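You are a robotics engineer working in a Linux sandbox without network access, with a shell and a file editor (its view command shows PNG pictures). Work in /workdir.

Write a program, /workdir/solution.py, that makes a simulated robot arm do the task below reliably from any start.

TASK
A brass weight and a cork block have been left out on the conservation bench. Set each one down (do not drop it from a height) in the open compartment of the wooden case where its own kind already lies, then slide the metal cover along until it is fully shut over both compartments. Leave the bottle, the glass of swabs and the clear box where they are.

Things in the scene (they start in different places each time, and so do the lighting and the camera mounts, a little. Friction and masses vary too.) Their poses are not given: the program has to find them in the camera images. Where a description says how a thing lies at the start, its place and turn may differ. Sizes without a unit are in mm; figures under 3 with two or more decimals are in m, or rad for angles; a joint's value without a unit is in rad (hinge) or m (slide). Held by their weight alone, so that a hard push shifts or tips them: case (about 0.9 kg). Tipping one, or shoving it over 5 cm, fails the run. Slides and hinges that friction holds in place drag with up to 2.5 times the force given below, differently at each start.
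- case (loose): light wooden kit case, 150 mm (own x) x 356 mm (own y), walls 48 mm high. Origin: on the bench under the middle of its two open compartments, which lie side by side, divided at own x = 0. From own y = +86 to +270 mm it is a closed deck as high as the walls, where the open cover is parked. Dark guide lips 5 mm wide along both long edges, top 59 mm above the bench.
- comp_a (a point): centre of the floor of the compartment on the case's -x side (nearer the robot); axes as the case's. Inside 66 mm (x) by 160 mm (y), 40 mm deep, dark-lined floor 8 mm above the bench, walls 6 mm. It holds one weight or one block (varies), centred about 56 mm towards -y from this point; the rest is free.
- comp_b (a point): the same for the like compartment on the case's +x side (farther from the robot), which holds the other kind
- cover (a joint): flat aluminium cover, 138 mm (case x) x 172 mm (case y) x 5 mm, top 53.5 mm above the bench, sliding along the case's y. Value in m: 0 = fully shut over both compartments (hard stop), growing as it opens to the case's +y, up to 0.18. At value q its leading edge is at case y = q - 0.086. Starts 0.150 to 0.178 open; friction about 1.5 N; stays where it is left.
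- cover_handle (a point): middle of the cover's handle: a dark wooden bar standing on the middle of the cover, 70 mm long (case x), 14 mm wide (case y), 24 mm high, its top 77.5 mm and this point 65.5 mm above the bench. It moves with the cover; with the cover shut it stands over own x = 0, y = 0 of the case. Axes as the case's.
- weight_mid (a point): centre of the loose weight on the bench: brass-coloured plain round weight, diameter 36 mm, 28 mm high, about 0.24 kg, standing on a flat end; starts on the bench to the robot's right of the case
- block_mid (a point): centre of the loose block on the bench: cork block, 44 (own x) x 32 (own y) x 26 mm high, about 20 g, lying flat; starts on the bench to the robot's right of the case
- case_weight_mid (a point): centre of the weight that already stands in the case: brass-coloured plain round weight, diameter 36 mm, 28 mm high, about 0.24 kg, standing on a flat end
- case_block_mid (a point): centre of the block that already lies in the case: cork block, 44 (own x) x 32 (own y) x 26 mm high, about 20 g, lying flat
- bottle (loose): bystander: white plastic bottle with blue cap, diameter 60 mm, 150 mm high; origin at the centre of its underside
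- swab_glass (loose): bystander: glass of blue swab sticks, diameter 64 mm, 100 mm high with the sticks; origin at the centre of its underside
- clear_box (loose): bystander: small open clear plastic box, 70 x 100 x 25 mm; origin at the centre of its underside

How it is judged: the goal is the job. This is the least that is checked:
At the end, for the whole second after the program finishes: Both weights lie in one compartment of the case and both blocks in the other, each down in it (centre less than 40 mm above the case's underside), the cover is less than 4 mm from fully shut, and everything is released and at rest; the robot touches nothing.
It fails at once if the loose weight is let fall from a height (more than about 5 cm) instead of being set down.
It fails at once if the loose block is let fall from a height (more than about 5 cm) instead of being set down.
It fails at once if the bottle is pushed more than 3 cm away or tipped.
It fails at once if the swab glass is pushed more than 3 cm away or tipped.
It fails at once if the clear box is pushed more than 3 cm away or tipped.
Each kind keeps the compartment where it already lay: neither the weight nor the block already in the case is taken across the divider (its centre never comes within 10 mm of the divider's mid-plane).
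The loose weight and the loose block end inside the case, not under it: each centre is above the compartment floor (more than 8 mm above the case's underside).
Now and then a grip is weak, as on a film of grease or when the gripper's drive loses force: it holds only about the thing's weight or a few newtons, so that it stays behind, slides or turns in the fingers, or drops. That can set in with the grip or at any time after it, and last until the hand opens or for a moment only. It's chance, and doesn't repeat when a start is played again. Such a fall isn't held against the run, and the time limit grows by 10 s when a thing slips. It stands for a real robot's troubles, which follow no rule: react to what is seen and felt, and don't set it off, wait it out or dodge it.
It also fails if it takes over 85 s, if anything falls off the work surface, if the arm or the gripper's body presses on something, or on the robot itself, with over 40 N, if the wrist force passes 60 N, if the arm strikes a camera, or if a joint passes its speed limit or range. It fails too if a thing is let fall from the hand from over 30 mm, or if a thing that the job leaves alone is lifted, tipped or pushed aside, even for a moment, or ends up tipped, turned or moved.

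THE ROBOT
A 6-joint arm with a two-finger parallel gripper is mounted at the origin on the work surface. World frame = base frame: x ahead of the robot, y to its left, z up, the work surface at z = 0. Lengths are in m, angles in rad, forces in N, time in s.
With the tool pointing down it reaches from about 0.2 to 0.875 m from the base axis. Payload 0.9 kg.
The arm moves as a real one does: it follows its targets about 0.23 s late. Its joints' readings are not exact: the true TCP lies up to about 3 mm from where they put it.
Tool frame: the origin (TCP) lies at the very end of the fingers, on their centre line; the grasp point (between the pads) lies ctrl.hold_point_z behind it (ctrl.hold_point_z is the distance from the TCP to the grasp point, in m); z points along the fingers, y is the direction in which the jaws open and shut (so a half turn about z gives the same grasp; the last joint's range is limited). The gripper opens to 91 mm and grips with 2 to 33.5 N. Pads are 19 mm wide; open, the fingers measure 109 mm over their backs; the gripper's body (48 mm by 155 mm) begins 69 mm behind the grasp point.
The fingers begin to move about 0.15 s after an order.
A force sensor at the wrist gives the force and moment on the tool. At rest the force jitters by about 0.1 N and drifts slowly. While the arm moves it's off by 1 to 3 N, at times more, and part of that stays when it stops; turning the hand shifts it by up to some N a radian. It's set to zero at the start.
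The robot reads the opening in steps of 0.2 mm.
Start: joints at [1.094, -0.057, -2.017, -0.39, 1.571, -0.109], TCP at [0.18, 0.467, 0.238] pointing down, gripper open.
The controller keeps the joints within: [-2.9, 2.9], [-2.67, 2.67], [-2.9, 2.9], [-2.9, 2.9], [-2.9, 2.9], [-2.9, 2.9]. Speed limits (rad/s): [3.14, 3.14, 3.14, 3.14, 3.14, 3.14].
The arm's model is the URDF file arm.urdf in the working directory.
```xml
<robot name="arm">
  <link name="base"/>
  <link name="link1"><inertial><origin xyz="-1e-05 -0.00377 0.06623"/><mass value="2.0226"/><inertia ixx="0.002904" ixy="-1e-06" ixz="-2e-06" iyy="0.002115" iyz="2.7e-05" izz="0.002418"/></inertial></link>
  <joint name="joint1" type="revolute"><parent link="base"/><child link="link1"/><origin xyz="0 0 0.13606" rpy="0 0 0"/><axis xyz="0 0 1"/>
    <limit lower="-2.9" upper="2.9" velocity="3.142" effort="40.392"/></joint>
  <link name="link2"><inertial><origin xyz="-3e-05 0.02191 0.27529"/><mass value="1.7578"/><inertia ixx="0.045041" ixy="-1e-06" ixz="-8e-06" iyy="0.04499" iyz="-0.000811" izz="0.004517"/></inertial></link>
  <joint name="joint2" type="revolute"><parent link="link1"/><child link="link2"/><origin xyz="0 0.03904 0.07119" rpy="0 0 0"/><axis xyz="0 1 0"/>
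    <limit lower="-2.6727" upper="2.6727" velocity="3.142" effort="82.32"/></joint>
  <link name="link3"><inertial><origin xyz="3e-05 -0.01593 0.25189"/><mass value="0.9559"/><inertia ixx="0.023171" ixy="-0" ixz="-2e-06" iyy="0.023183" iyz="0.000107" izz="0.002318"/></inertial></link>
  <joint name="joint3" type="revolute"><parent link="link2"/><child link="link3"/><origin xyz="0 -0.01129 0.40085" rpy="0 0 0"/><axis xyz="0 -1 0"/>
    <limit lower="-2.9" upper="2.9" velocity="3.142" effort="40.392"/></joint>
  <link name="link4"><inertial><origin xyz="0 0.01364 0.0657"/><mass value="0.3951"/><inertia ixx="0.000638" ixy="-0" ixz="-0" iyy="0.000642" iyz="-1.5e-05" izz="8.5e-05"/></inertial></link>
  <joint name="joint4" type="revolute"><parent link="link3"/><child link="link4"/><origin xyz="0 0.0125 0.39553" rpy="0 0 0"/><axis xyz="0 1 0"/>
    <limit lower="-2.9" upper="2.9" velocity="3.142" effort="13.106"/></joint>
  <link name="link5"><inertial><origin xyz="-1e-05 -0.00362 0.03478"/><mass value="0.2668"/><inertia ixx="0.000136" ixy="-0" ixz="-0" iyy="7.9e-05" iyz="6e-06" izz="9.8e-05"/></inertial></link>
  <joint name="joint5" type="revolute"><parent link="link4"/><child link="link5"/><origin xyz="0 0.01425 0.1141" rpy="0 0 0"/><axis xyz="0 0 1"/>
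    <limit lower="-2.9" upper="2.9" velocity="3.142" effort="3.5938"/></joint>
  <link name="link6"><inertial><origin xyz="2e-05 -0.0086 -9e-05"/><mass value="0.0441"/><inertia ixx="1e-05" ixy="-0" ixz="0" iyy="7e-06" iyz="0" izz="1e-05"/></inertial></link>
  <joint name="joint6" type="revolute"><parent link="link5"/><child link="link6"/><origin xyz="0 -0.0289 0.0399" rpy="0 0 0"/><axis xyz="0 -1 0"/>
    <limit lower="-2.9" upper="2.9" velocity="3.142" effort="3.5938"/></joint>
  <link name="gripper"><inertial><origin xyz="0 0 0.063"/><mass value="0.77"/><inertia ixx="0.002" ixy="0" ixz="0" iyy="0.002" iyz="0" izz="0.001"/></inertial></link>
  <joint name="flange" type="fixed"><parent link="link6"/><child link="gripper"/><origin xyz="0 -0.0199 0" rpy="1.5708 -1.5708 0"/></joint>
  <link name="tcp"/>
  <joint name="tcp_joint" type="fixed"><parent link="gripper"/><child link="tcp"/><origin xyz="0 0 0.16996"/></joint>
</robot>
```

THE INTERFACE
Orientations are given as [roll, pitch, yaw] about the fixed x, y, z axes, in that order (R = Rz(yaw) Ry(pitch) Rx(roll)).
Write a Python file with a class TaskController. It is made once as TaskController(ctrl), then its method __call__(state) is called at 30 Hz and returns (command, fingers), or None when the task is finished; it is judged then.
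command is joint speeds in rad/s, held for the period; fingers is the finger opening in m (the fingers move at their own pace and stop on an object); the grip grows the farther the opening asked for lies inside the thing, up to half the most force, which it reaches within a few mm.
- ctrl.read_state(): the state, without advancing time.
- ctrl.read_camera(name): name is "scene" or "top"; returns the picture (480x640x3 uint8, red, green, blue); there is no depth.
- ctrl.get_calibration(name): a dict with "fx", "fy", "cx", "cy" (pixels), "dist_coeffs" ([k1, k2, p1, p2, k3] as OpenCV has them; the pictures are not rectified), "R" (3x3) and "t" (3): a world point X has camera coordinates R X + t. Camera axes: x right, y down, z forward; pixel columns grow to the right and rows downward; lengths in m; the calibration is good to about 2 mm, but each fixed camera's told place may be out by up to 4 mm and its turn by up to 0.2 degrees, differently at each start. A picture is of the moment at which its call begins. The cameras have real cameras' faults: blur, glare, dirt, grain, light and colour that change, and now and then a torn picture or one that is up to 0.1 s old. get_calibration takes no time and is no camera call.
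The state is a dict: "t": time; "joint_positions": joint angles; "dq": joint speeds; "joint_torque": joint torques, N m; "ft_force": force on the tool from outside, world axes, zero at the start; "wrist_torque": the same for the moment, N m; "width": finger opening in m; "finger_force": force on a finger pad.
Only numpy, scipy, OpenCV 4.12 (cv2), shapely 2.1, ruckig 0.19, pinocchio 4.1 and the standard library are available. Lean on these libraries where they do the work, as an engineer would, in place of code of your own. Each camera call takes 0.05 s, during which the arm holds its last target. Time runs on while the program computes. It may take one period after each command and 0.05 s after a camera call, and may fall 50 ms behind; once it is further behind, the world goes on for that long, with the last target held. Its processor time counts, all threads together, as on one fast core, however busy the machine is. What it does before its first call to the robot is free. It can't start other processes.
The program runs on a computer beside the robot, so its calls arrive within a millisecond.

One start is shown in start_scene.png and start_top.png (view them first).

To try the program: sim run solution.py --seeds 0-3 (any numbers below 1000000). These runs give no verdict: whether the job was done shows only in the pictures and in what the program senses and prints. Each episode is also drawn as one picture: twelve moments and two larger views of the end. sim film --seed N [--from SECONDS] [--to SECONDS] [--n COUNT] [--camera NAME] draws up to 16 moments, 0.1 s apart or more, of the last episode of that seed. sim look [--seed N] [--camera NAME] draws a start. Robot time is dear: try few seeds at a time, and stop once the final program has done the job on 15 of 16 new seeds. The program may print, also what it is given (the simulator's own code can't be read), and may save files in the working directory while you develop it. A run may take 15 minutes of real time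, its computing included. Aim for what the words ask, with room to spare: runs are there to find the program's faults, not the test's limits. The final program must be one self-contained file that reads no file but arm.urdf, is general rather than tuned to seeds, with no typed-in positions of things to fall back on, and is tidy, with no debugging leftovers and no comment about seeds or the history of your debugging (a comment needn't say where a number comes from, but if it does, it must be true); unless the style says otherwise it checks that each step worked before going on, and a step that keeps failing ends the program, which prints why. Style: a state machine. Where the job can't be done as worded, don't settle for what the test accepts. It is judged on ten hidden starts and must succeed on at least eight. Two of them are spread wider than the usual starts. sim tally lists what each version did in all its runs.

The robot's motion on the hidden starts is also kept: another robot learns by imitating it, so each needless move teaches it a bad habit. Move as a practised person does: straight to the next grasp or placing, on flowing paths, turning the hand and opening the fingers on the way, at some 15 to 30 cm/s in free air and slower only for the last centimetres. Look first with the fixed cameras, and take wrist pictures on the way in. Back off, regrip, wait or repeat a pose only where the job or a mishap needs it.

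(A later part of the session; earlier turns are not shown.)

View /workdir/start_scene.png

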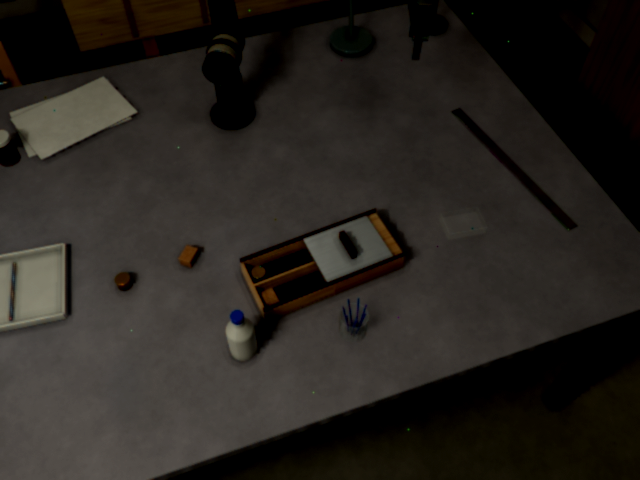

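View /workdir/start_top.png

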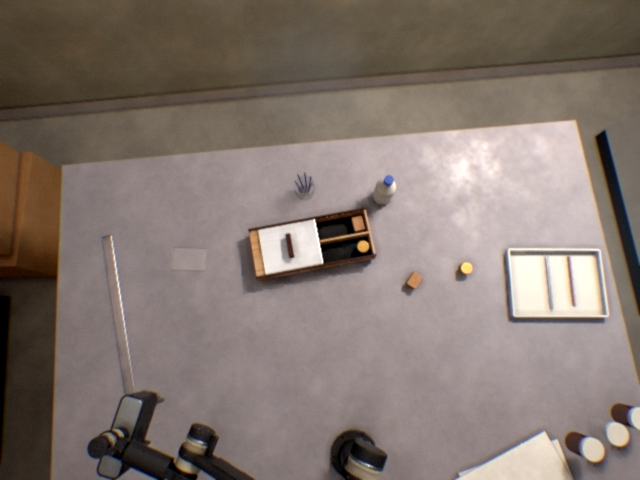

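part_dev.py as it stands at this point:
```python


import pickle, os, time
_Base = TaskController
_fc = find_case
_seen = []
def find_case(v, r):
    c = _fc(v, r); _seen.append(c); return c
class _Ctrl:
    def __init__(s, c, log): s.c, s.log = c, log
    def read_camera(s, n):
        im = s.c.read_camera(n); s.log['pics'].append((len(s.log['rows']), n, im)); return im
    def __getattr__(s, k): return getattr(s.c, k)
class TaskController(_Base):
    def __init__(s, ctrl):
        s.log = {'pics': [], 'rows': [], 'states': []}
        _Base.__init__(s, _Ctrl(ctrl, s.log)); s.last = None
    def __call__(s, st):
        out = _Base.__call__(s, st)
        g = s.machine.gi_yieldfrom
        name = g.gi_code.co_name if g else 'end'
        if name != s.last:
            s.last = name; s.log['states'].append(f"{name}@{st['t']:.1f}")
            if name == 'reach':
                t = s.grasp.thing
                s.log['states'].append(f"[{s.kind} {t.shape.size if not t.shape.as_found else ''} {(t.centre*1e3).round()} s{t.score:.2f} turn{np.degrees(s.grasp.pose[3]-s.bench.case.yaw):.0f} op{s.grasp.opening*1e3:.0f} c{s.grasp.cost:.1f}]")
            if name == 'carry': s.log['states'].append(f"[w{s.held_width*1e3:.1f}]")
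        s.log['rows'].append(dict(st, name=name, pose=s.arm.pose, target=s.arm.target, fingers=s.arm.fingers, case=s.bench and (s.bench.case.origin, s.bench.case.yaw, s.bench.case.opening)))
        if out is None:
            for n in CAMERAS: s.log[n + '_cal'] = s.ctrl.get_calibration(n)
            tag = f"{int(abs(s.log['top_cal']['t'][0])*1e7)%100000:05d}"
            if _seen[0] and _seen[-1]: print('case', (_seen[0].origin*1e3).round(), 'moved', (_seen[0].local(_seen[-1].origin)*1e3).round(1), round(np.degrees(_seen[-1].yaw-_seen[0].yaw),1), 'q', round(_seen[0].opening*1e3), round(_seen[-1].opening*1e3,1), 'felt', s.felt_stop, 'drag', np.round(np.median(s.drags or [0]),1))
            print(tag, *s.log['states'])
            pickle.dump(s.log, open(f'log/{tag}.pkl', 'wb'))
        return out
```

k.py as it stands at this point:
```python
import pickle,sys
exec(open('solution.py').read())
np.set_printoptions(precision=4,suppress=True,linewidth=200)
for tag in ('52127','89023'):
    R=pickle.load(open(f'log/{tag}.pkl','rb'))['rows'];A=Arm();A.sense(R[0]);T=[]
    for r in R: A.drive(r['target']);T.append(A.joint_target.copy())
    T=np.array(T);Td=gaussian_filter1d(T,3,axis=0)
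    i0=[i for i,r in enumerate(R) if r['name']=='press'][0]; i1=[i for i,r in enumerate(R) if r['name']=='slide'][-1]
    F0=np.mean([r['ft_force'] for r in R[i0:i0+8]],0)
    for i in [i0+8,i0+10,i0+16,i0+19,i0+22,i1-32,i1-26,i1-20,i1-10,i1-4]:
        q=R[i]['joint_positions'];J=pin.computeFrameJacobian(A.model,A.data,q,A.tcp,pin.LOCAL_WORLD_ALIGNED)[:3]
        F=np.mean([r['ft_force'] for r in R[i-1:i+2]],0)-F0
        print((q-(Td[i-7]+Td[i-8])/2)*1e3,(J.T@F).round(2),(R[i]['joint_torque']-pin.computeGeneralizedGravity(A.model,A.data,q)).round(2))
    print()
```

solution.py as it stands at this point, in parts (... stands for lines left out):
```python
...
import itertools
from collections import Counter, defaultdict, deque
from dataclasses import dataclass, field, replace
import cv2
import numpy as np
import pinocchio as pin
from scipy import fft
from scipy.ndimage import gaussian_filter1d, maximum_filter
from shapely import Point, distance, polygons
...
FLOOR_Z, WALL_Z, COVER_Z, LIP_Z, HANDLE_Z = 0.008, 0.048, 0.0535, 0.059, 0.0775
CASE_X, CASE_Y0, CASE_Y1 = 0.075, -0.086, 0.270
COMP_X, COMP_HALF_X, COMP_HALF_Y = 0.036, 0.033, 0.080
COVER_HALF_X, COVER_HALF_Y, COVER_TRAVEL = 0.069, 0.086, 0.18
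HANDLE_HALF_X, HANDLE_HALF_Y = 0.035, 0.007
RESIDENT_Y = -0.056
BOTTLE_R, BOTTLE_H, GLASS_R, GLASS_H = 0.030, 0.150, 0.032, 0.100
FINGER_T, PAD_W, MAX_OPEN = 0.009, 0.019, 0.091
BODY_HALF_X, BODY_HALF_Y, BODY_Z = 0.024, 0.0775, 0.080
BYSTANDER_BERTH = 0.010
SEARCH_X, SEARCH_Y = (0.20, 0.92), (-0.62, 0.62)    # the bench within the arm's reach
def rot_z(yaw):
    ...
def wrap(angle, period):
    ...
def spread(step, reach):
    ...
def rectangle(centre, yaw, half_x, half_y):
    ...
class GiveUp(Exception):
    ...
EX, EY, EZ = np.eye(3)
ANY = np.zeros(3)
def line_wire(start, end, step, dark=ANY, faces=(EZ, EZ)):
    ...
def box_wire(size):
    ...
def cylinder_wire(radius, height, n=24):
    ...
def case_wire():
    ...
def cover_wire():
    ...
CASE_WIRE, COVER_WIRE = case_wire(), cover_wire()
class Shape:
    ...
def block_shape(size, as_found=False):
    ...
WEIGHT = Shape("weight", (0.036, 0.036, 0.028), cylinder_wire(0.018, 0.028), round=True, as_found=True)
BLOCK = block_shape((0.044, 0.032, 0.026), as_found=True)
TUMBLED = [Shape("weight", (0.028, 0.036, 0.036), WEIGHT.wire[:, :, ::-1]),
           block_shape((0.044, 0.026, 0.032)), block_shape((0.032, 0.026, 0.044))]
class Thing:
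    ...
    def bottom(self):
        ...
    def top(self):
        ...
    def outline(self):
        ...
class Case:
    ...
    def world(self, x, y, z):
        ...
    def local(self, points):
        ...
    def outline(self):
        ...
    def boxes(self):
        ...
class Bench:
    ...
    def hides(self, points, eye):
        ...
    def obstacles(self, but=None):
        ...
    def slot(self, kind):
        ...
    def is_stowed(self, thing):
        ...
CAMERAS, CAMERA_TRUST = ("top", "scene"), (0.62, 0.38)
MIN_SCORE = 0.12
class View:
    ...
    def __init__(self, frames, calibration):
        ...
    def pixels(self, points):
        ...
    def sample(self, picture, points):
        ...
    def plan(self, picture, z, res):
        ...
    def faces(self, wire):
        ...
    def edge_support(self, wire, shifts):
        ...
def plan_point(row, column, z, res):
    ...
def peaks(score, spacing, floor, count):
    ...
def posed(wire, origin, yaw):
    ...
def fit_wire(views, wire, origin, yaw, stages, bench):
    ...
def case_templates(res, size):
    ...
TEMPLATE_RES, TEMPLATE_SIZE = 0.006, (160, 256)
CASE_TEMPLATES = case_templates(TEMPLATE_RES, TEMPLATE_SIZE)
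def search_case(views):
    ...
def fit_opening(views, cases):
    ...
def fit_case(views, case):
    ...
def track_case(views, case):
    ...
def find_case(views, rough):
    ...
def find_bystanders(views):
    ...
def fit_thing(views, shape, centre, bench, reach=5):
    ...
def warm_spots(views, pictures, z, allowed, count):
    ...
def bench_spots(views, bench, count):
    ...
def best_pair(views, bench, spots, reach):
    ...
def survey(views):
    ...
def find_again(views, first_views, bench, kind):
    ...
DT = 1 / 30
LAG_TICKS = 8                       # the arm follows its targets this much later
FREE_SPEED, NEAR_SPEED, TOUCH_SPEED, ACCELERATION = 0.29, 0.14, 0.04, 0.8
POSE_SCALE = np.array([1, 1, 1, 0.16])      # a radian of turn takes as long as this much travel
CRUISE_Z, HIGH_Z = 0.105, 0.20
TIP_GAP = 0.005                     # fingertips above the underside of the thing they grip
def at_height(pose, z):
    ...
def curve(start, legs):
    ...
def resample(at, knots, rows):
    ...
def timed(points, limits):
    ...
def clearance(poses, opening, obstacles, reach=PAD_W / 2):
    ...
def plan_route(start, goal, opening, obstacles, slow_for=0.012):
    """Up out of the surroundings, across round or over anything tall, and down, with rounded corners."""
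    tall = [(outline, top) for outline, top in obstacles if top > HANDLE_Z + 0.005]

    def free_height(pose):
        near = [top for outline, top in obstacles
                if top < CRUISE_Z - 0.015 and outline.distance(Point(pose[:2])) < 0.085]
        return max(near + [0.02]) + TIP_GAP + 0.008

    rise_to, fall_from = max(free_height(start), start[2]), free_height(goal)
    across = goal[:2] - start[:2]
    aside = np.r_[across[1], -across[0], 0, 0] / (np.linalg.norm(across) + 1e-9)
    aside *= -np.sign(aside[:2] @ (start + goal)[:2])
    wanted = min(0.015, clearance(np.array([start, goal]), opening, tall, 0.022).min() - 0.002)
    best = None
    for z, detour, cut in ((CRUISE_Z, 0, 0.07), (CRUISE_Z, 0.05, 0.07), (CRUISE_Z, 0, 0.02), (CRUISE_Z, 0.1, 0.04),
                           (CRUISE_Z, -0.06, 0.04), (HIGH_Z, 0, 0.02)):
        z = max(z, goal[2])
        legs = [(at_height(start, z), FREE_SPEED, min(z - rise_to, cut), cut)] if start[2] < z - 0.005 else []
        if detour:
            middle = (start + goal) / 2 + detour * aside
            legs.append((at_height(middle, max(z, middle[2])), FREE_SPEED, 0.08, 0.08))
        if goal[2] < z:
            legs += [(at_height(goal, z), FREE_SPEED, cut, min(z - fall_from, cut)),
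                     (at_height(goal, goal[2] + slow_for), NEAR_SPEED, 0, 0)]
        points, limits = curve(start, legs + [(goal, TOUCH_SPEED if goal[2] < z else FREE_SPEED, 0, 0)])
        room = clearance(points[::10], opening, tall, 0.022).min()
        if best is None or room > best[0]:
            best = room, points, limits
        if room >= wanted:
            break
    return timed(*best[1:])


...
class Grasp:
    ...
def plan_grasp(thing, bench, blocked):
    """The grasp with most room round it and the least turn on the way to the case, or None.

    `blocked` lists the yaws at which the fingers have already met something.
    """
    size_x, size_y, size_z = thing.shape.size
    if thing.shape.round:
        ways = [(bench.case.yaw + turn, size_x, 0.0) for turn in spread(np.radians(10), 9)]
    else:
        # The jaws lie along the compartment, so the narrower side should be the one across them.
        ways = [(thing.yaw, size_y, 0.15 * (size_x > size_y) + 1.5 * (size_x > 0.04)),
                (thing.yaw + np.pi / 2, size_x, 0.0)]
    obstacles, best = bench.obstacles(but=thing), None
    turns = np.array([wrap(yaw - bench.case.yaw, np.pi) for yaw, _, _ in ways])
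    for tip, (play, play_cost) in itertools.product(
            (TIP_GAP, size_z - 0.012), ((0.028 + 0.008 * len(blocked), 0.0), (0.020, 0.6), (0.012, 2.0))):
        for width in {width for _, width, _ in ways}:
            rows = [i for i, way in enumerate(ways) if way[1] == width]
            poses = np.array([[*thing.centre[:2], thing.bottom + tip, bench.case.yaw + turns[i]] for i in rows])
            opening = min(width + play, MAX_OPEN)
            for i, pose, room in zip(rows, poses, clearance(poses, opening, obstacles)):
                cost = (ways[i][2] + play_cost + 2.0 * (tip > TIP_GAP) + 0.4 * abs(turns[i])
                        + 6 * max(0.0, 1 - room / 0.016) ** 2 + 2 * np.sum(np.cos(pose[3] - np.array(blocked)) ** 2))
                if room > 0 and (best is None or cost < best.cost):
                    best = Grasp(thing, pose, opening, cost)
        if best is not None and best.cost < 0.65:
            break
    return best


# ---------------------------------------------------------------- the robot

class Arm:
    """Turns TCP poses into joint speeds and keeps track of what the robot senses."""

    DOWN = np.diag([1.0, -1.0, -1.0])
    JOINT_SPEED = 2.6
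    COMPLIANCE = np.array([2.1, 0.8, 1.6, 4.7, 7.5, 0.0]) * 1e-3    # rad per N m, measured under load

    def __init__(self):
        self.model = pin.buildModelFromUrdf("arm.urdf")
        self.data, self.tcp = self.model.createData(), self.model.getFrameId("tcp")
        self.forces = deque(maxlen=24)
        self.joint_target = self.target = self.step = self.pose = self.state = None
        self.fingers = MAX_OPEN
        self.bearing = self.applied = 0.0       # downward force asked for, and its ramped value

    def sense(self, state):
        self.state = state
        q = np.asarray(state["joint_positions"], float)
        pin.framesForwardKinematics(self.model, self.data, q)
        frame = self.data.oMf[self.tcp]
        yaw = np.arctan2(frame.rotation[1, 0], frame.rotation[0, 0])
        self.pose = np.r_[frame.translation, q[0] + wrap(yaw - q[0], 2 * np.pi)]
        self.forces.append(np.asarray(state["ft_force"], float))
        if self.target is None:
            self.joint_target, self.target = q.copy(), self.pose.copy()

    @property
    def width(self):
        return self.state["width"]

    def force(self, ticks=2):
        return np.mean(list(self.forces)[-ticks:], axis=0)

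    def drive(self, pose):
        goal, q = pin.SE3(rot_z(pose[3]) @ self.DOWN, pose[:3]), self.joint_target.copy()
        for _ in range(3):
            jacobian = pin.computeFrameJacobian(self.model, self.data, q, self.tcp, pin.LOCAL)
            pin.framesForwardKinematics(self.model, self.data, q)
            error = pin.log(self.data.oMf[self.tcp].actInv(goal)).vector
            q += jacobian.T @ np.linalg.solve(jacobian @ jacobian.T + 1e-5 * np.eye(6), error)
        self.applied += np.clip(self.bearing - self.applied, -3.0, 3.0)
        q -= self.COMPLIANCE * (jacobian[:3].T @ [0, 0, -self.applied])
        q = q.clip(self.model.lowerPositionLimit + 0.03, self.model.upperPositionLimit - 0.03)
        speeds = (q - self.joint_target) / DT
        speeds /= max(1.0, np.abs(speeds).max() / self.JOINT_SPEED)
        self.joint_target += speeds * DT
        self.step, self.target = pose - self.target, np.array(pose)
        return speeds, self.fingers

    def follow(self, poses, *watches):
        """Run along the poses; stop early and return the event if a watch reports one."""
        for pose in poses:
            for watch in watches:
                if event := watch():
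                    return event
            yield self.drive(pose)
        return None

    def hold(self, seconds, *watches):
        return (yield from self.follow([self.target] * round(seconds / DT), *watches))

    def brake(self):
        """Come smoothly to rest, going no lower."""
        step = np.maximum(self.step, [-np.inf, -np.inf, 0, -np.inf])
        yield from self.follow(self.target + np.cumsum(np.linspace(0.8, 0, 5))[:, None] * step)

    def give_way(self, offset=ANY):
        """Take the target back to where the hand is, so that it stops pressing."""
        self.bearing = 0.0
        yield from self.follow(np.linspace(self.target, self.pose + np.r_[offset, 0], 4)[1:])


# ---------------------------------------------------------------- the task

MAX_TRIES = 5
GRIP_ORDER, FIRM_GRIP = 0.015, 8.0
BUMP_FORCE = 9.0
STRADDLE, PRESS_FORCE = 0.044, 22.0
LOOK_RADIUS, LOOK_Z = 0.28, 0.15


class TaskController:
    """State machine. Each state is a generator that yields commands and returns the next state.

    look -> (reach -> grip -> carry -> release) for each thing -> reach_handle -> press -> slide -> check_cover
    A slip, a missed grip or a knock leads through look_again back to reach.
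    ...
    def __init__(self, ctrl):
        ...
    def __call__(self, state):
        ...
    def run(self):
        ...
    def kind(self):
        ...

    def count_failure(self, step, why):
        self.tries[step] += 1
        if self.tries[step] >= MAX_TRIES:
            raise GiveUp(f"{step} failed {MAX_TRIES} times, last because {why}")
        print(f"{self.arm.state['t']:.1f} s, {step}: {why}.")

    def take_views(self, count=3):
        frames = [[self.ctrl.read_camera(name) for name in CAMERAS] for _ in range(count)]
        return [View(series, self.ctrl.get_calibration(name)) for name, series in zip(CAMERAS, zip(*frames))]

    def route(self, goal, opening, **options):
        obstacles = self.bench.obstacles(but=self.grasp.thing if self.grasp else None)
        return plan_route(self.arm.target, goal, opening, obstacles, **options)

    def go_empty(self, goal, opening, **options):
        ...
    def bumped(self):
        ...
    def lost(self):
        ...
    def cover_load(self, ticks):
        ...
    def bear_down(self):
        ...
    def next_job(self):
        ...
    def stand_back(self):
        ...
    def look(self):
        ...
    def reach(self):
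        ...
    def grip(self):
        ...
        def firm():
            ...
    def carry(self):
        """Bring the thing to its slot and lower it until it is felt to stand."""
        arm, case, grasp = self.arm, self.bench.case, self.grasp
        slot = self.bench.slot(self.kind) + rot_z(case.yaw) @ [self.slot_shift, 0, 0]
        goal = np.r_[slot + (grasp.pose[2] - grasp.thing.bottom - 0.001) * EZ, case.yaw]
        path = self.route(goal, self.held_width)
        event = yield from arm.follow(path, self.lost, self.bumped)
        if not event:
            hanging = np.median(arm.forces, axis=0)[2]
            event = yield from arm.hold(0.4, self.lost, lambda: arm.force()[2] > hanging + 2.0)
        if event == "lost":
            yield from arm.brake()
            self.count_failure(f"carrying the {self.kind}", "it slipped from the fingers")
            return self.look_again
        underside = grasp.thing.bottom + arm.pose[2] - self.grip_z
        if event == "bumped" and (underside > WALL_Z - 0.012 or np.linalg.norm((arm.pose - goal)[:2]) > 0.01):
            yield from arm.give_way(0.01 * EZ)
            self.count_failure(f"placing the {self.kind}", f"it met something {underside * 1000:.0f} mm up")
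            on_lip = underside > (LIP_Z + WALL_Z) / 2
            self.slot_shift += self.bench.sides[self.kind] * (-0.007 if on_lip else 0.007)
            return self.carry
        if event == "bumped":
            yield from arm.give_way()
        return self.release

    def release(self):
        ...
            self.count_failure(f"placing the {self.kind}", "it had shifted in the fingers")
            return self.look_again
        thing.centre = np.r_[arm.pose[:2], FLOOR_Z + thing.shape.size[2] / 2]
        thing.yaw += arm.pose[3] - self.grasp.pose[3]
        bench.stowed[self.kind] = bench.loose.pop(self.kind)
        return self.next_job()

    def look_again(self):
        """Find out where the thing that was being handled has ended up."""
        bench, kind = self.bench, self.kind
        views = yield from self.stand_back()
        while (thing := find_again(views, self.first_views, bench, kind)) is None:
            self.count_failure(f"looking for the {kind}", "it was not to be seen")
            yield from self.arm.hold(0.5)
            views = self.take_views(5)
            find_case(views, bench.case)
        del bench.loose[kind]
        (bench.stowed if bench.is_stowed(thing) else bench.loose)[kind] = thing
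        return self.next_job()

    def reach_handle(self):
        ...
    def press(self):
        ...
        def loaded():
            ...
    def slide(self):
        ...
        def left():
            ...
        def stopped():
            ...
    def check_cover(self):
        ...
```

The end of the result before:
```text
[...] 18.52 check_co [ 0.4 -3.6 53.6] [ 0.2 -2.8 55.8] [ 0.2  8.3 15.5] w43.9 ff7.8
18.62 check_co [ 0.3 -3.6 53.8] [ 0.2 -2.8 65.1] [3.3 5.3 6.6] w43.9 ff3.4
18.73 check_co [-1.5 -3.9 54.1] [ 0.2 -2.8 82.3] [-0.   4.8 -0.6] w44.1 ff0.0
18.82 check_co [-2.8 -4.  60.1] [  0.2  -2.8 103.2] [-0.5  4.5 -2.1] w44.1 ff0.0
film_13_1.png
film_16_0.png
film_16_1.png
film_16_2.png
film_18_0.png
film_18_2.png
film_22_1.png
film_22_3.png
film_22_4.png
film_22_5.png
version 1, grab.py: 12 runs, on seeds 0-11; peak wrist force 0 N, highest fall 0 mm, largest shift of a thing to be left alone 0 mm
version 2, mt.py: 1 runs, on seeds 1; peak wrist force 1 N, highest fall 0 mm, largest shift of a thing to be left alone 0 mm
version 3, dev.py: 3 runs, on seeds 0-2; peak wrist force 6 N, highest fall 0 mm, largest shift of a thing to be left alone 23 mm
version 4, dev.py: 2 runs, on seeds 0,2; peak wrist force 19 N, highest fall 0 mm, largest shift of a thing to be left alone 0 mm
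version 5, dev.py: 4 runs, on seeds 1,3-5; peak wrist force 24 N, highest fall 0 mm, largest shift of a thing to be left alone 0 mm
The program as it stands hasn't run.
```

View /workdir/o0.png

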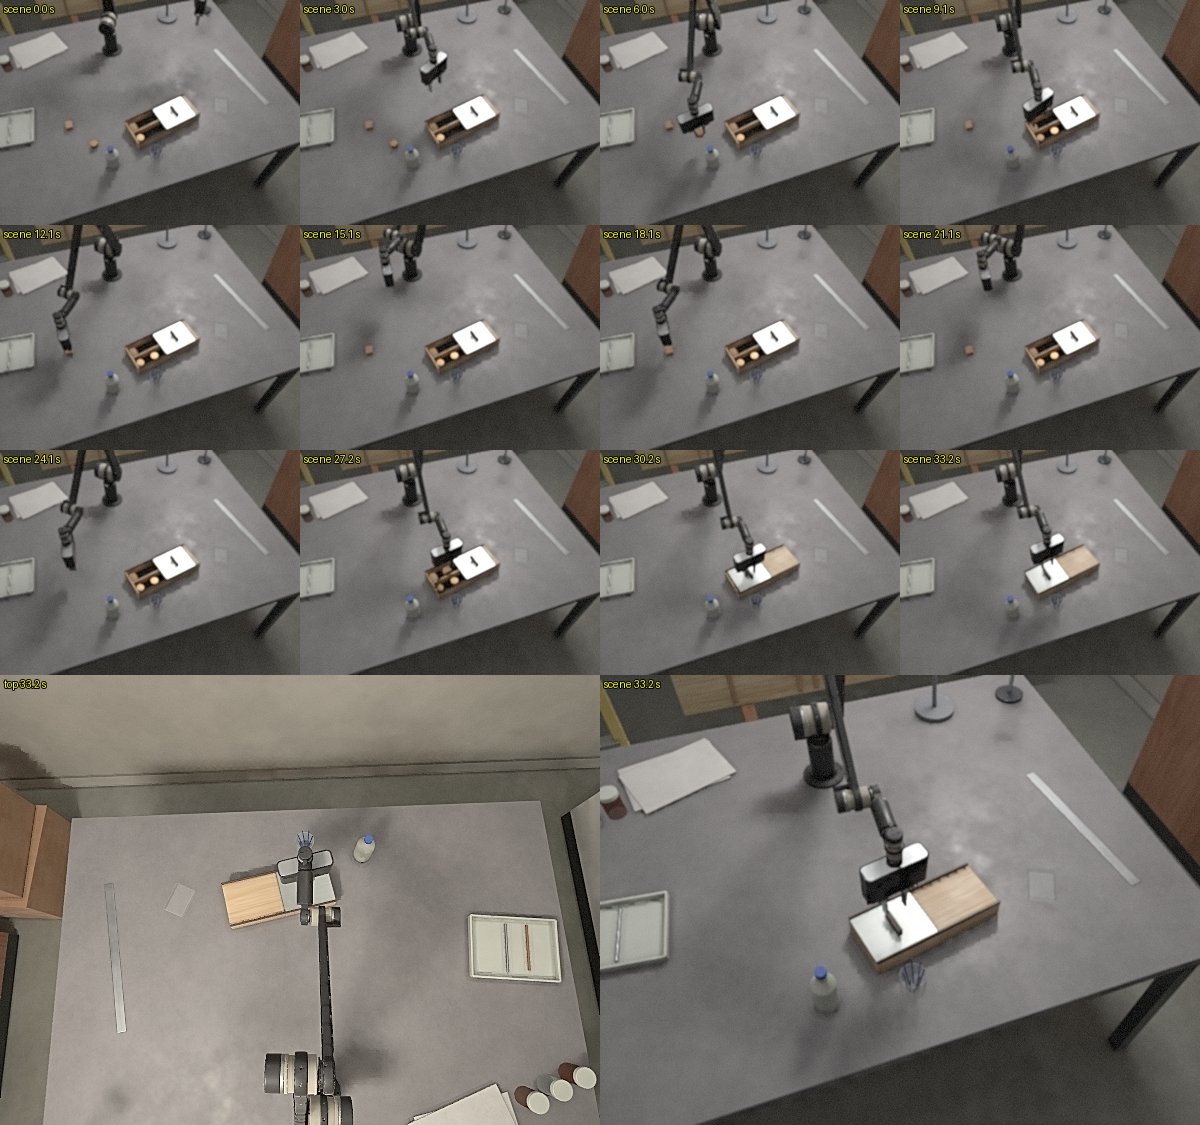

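```bash
cd /workdir; python3 - <<'E'
s=open('part_control.py').read()
s=s.replace('''            self.count_failure(f"carrying the {self.kind}", "it slipped from the fingers")
            return self.look_again''','''            self.count_failure(f"carrying the {self.kind}", "it slipped from the fingers")
            return self.look_below if np.linalg.norm((arm.pose - grasp.pose)[:2]) < 0.03 else self.look_again''')
s=s.replace('''    def look_again(self):''','''    def look_below(self):
        """See, past the hand, whether the thing has simply stayed where it was."""
        thing = self.grasp.thing
        if self.arm.target[2] < LIP_Z + 0.02:
            return self.look_again
        self.arm.fingers = self.grasp.opening
        yield from self.arm.hold(0.15)
        (view,) = self.take_views(2, ["scene"])
        view.eye = self.first_views[CAMERAS.index("scene")].eye
        found = fit_thing([view], thing.shape, thing.centre, self.bench)
        if found.score < 0.75 * thing.score or np.linalg.norm(found.centre - thing.centre) > 0.008:
            return self.look_again
        thing.centre = (thing.centre + found.centre) / 2
        return self.next_job()

    def look_again(self):''')
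s=s.replace('''    def take_views(self, count=3):
        frames = [[self.ctrl.read_camera(name) for name in CAMERAS] for _ in range(count)]
        return [View(series, self.ctrl.get_calibration(name)) for name, series in zip(CAMERAS, zip(*frames))]''','''    def take_views(self, count=3, names=CAMERAS):
        frames = [[self.ctrl.read_camera(name) for name in names] for _ in range(count)]
        return [View(series, self.ctrl.get_calibration(name)) for name, series in zip(names, zip(*frames))]''')
s=s.replace("leads through look_again back","leads through look_below or look_again back")
s=s.replace('''    best = None
    for z, detour, cut in ((CRUISE_Z, 0, 0.07), (CRUISE_Z, 0.05, 0.07), (CRUISE_Z, 0, 0.02), (CRUISE_Z, 0.1, 0.04),
                           (CRUISE_Z, -0.06, 0.04), (HIGH_Z, 0, 0.02)):''','''    cruise = CRUISE_Z if np.linalg.norm(across) > 0.05 else max(rise_to, fall_from + 0.01)
    best = None
    for z, detour, cut in ((cruise, 0, 0.07), (cruise, 0.05, 0.07), (cruise, 0, 0.02), (cruise, 0.1, 0.04),
                           (cruise, -0.06, 0.04), (HIGH_Z, 0, 0.02)):''')
open('part_control.py','w').write(s)
s=open('part_dev.py').read()
s=s.replace('''        out = _Base.__call__(s, st)
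''','''        drop = False
        if DROP and s.last == 'carry' and s.kind not in s.dropped:
            d = np.linalg.norm((s.arm.pose[:3] - s.bench.slot(s.kind))[:2])
            if s.n or (d < s.at[s.kind] and s.arm.pose[2] > 0.05):
                s.n += 1; drop = True
                if s.n > 7: st = dict(st, width=0.015); s.dropped.add(s.kind); s.n = 0; print('test drop', s.kind, round(s.at[s.kind], 3)); s.arm.fingers = s.held_width + 0.01
        out = _Base.__call__(s, st)
        if drop: out = out[0], s.held_width + 0.01
''').replace("s.last = None","s.last = None; s.n = 0; s.dropped = set(); s.at = {k: np.random.default_rng().uniform(0.06, 0.27) for k in ('weight', 'block')}")
open('part_dev.py','w').write(s)
E
cat > build.sh <<'E'
cat part_vision.py part_control.py > solution.py; (cat solution.py; echo "DROP=False"; cat part_dev.py) > dev.py; sed 's/^DROP=False/DROP=True/' dev.py > drop.py
E
sh build.sh; sim run drop.py --seeds 6-11
```

```text
seed 6: ran (16.9 s, 1.1 s of it while the program computed)
  peaks (forces smoothed over 0.04 s; joint_speed as a share of its limit): {'wrist_N': 3.15, 'joint_speed': 0.46}
  printed:
    test drop weight 0.136
    7.0 s, carrying the weight: it slipped from the fingers.
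    test drop block 0.188
    13.4 s, carrying the block: it slipped from the fingers.
    Stopped: the block has fallen on end, and standing so it would not fit under the cover.
    case [508.  47.   0.] moved [-0.3  0.1  0. ] -0.2 q 177 176.5 felt False drag 0.0
    29551 reach@0.0 [weight  [ 521. -263.   14.] s0.54 turn0 op64 c0.0] grip@4.7 carry@5.1 [w35.6] look_again@7.0 reach@8.5 [block  [ 516. -170.   13.] s0.34 turn56 op72 c0.4] grip@11.5 carry@12.0 [w43.7] look_again@13.4 end@15.0
seed 7: ran (45.9 s, 2.73 s of it while the program computed)
  peaks (forces smoothed over 0.04 s; joint_speed as a share of its limit): {'wrist_N': 3.48, 'joint_speed': 0.47}
  printed:
    test drop weight 0.139
    6.6 s, carrying the weight: it slipped from the fingers.
    test drop block 0.213
    13.7 s, carrying the block: it slipped from the fingers.
    19.2 s, picking the block: the grip was 15 mm wide at 0 N.
    25.5 s, picking the block: the grip was 15 mm wide at 0 N.
    32.0 s, picking the block: the grip was 15 mm wide at 0 N.
    38.4 s, picking the block: the grip was 15 mm wide at 0 N.
    Stopped: picking the block failed 5 times, last because the grip was 15 mm wide at 0 N.
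    case [630. -86.   0.] moved [0.3 0.5 0. ] 0.1 q 157 156.5 felt False drag 0.0
    39856 reach@0.0 [weight  [ 580. -241.   14.] s0.47 turn0 op64 c0.0] grip@4.7 carry@5.2 [w35.4] look_again@6.6 reach@8.4 [block  [ 457. -270.   13.] s0.36 turn83 op72 c0.6] grip@11.7 carry@12.2 [w43.7] look_again@13.7 reach@15.6 [block  [635. -38.  65.] s0.41 turn3 op72 c0.7] grip@18.3 look_again@19.8 reach@21.9 [block  [635. -38.  65.] s0.41 turn2 op72 c0.7] grip@24.6 look_again@26.1 reach@28.2 [block  [635. -38.  65.] s0.41 turn-0 op72 c0.7] grip@31.1 look_again@32.6 reach@34.7 [block  [635. -38.  65.] s0.41 turn3 op72 c0.7] grip@37.5 look_again@38.9 reach@41.0 [block  [634. -37.  65.] s0.41 turn4 op72 c0.7] grip@43.7 end@44.6
seed 8: ran (25.89 s, 1.32 s of it while the program computed)
  peaks (forces smoothed over 0.04 s; joint_speed as a share of its limit): {'wrist_N': 22.33, 'joint_speed': 0.34}
  printed:
    test drop weight 0.102
    6.4 s, carrying the weight: it slipped from the fingers.
    12.7 s, carrying the block: it slipped from the fingers.
    test drop block 0.082
    16.8 s, carrying the block: it slipped from the fingers.
    Done: both things are in the case and the cover is shut.
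    case [526.  18.   0.] moved [ 0.3 -2.9  0. ] -0.2 q 175 -0.5 felt True drag 3.1
    07067 reach@0.0 [weight  [ 491. -195.   14.] s0.45 turn0 op64 c0.0] grip@4.3 carry@4.8 [w35.4] look_again@6.4 reach@8.0 [block  [ 536. -347.   13.] s0.39 turn48 op72 c0.3] grip@11.5 carry@12.0 [w43.7] look_below@12.7 reach@12.8 [block  [ 537. -348.   13.] s0.39 turn48 op72 c0.3] grip@14.0 carry@14.5 [w43.7] look_again@16.8 reach_handle@18.6 press@21.2 slide@21.5 check_cover@23.5 end@24.3
seed 9: ran (23.65 s, 1.55 s of it while the program computed)
  peaks (forces smoothed over 0.04 s; joint_speed as a share of its limit): {'wrist_N': 22.64, 'joint_speed': 0.38}
  printed:
    test drop weight 0.181
    7.1 s, carrying the weight: it slipped from the fingers.
    test drop block 0.134
    14.6 s, carrying the block: it slipped from the fingers.
    Done: both things are in the case and the cover is shut.
    case [514.  31.   0.] moved [ 0.5 -8.5  0. ] 0.2 q 166 -3.0 felt True drag 2.4
    45657 reach@0.0 [weight  [ 603. -279.   14.] s0.44 turn0 op64 c0.0] grip@4.8 carry@5.3 [w35.6] look_again@7.1 reach@8.5 [block  [ 531. -324.   13.] s0.25 turn57 op72 c0.4] grip@12.1 carry@12.5 [w43.7] look_again@14.6 reach_handle@16.3 press@18.9 slide@19.3 check_cover@21.2 end@22.1
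seed 10: ran (17.49 s, 0.69 s of it while the program computed)
  peaks (forces smoothed over 0.04 s; joint_speed as a share of its limit): {'wrist_N': 2.97, 'joint_speed': 0.31}
  printed:
    test drop weight 0.137
    7.0 s, carrying the weight: it slipped from the fingers.
    test drop block 0.264
    13.9 s, carrying the block: it slipped from the fingers.
    Stopped: the block has fallen on end, and standing so it would not fit under the cover.
    case [567. -10.   0.] moved [ 0.1 -0.   0. ] 0.1 q 162 162.5 felt False drag 0.0
    31607 reach@0.0 [weight  [ 493. -318.   14.] s0.45 turn0 op64 c0.0] grip@4.7 carry@5.1 [w35.4] look_again@7.0 reach@8.9 [block  [ 589. -278.   13.] s0.33 turn-76 op72 c0.5] grip@12.1 carry@12.6 [w43.7] look_again@13.9 end@15.6
seed 11: ran (41.33 s, 1.23 s of it while the program computed)
  peaks (forces smoothed over 0.04 s; joint_speed as a share of its limit): {'wrist_N': 21.94, 'joint_speed': 0.43}
  printed:
    test drop weight 0.225
    7.6 s, carrying the weight: it slipped from the fingers.
    test drop block 0.082
    15.9 s, carrying the block: it slipped from the fingers.
    21.1 s, picking the weight: the grip was 15 mm wide at 0 N.
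    26.5 s, picking the weight: the grip was 15 mm wide at 0 N.
    Done: both things are in the case and the cover is shut.
    case [528.  76.   0.] moved [ 0.2 -1.6  0. ] 0.5 q 153 -0.0 felt True drag 3.8
    13882 reach@0.0 [weight  [ 343. -424.   14.] s0.43 turn0 op64 c0.0] grip@4.8 carry@5.3 [w35.6] look_again@7.6 reach@9.0 [block  [ 545. -434.   13.] s0.36 turn89 op72 c0.6] grip@12.6 carry@13.0 [w43.9] look_again@15.9 reach@17.7 [weight  [551.  12.  49.] s0.33 turn0 op64 c3.1] grip@20.2 look_again@21.6 reach@23.4 [weight  [509.  23.  66.] s0.30 turn0 op64 c0.0] grip@25.6 look_again@27.1 reach@28.7 [weight (0.028, 0.036, 0.036) [463. -36.  18.] s0.27 turn-83 op64 c0.6] grip@31.4 carry@31.9 [w35.4] release@34.7 reach_handle@34.9 press@36.6 slide@37.0 check_cover@38.9 end@39.7
seed 6 drawn, picture: /workdir/pics/film_28_6.png
seed 7 drawn, picture: /workdir/pics/film_28_7.png
seed 8 drawn, picture: /workdir/pics/film_28_8.png
seed 9 drawn, picture: /workdir/pics/film_28_9.png
seed 10 drawn, picture: /workdir/pics/film_28_10.png
seed 11 drawn, picture: /workdir/pics/film_28_11.png
6 run
```

```bash
cd /workdir; cat > t4.py <<'E'
import pickle,sys,time
exec(open('solution.py').read())
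def groups(L):
    G={}
    for i,n,im in L['pics']: G.setdefault(i,{}).setdefault(n,[]).append(im)
    return [(i,g) for i,g in G.items() if len(g)==2]
def mk(L,g): return [View(g[n],L[n+'_cal']) for n in CAMERAS]
def draw(v,things,c,size=(230,130),S=2):
    im=cv2.resize((np.clip(v.colour*0.5,0,1)**0.7*255).astype('u1'),None,fx=S,fy=S,interpolation=cv2.INTER_CUBIC)
    for t in things:
        w=posed(t.shape.wire,t.centre,t.yaw);w=w[v.faces(w)]
        for p in v.pixels(w[:,0]): im[int(round(p[1]*S+.5))%960,int(round(p[0]*S+.5))%1280]=(0,255,0) if t.shape.kind=='weight' else (0,255,255)
    p=v.pixels(c)*S
    return cv2.getRectSubPix(im,(size[0]*S,size[1]*S),(float(p[0]),float(p[1])))
if __name__=='__main__':
  rows=[]
  for tag in sys.argv[1:]:
    L=pickle.load(open(f'log/{tag}.pkl','rb'));G=groups(L);V0=mk(L,G[0][1]);B=survey(V0);r=[]
    for kind,(i,g) in zip(('weight','block'),G[1:3]):
        V=mk(L,g);B.case=find_case(V,track_case(V,B.case));t0=time.process_time()
        t=find_again(V,V0,B,kind)
        print(tag,kind,round(time.process_time()-t0,2),t and (t.shape.size,(B.case.local(t.centre)*1e3).round(),round(t.bottom,3),round(t.score,2),B.is_stowed(t)))
        r+=[draw(v,[t] if t else [],B.case.world(0,-.1,0)) for v in V]
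        if t: del B.loose[kind];(B.stowed if B.is_stowed(t) else B.loose)[kind]=t
    rows.append(np.hstack(r))
  cv2.imwrite('o0.png',np.vstack(rows)[...,::-1])
E
python3 t4.py 29551 39856 07067 45657 31607 13882
```

View /workdir/o0.png

```text
29551 weight 0.32 ((0.036, 0.036, 0.028), array([-29., -17.,  22.]), np.float64(0.008), np.float64(0.66), np.True_)
29551 block 2.2 ((0.032, 0.026, 0.044), array([-16., -20.,  74.]), np.float64(0.052), np.float64(0.36), np.False_)
39856 weight 0.26 ((0.036, 0.036, 0.028), array([-31.,  43.,  22.]), np.float64(0.008), np.float64(0.65), np.True_)
39856 block 2.28 ((0.044, 0.032, 0.026), array([-1., 47., 65.]), np.float64(0.052), np.float64(0.41), np.False_)
07067 weight 0.3 ((0.036, 0.036, 0.028), array([-29., -11.,  22.]), np.float64(0.008), np.float64(0.62), np.True_)
07067 block 3.42 ((0.044, 0.032, 0.026), array([37., 14., 21.]), np.float64(0.008), np.float64(0.63), np.True_)
45657 weight 0.36 ((0.036, 0.036, 0.028), array([-35.,  18.,  22.]), np.float64(0.008), np.float64(0.47), np.True_)
45657 block 3.0 ((0.044, 0.032, 0.026), array([21., 56., 21.]), np.float64(0.008), np.float64(0.41), np.True_)
31607 weight 0.14 ((0.036, 0.036, 0.028), array([ 41., -19.,  22.]), np.float64(0.008), np.float64(0.47), np.True_)
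31607 block 1.1 ((0.032, 0.026, 0.044), array([ 42., -23.,  57.]), np.float64(0.035), np.float64(0.38), np.False_)
13882 weight 0.32 ((0.036, 0.036, 0.028), array([ 36., -59.,  49.]), np.float64(0.035), np.float64(0.33), np.False_)
13882 block 1.61 ((0.044, 0.032, 0.026), array([44., 15., 21.]), np.float64(0.008), np.float64(0.48), np.True_)
```

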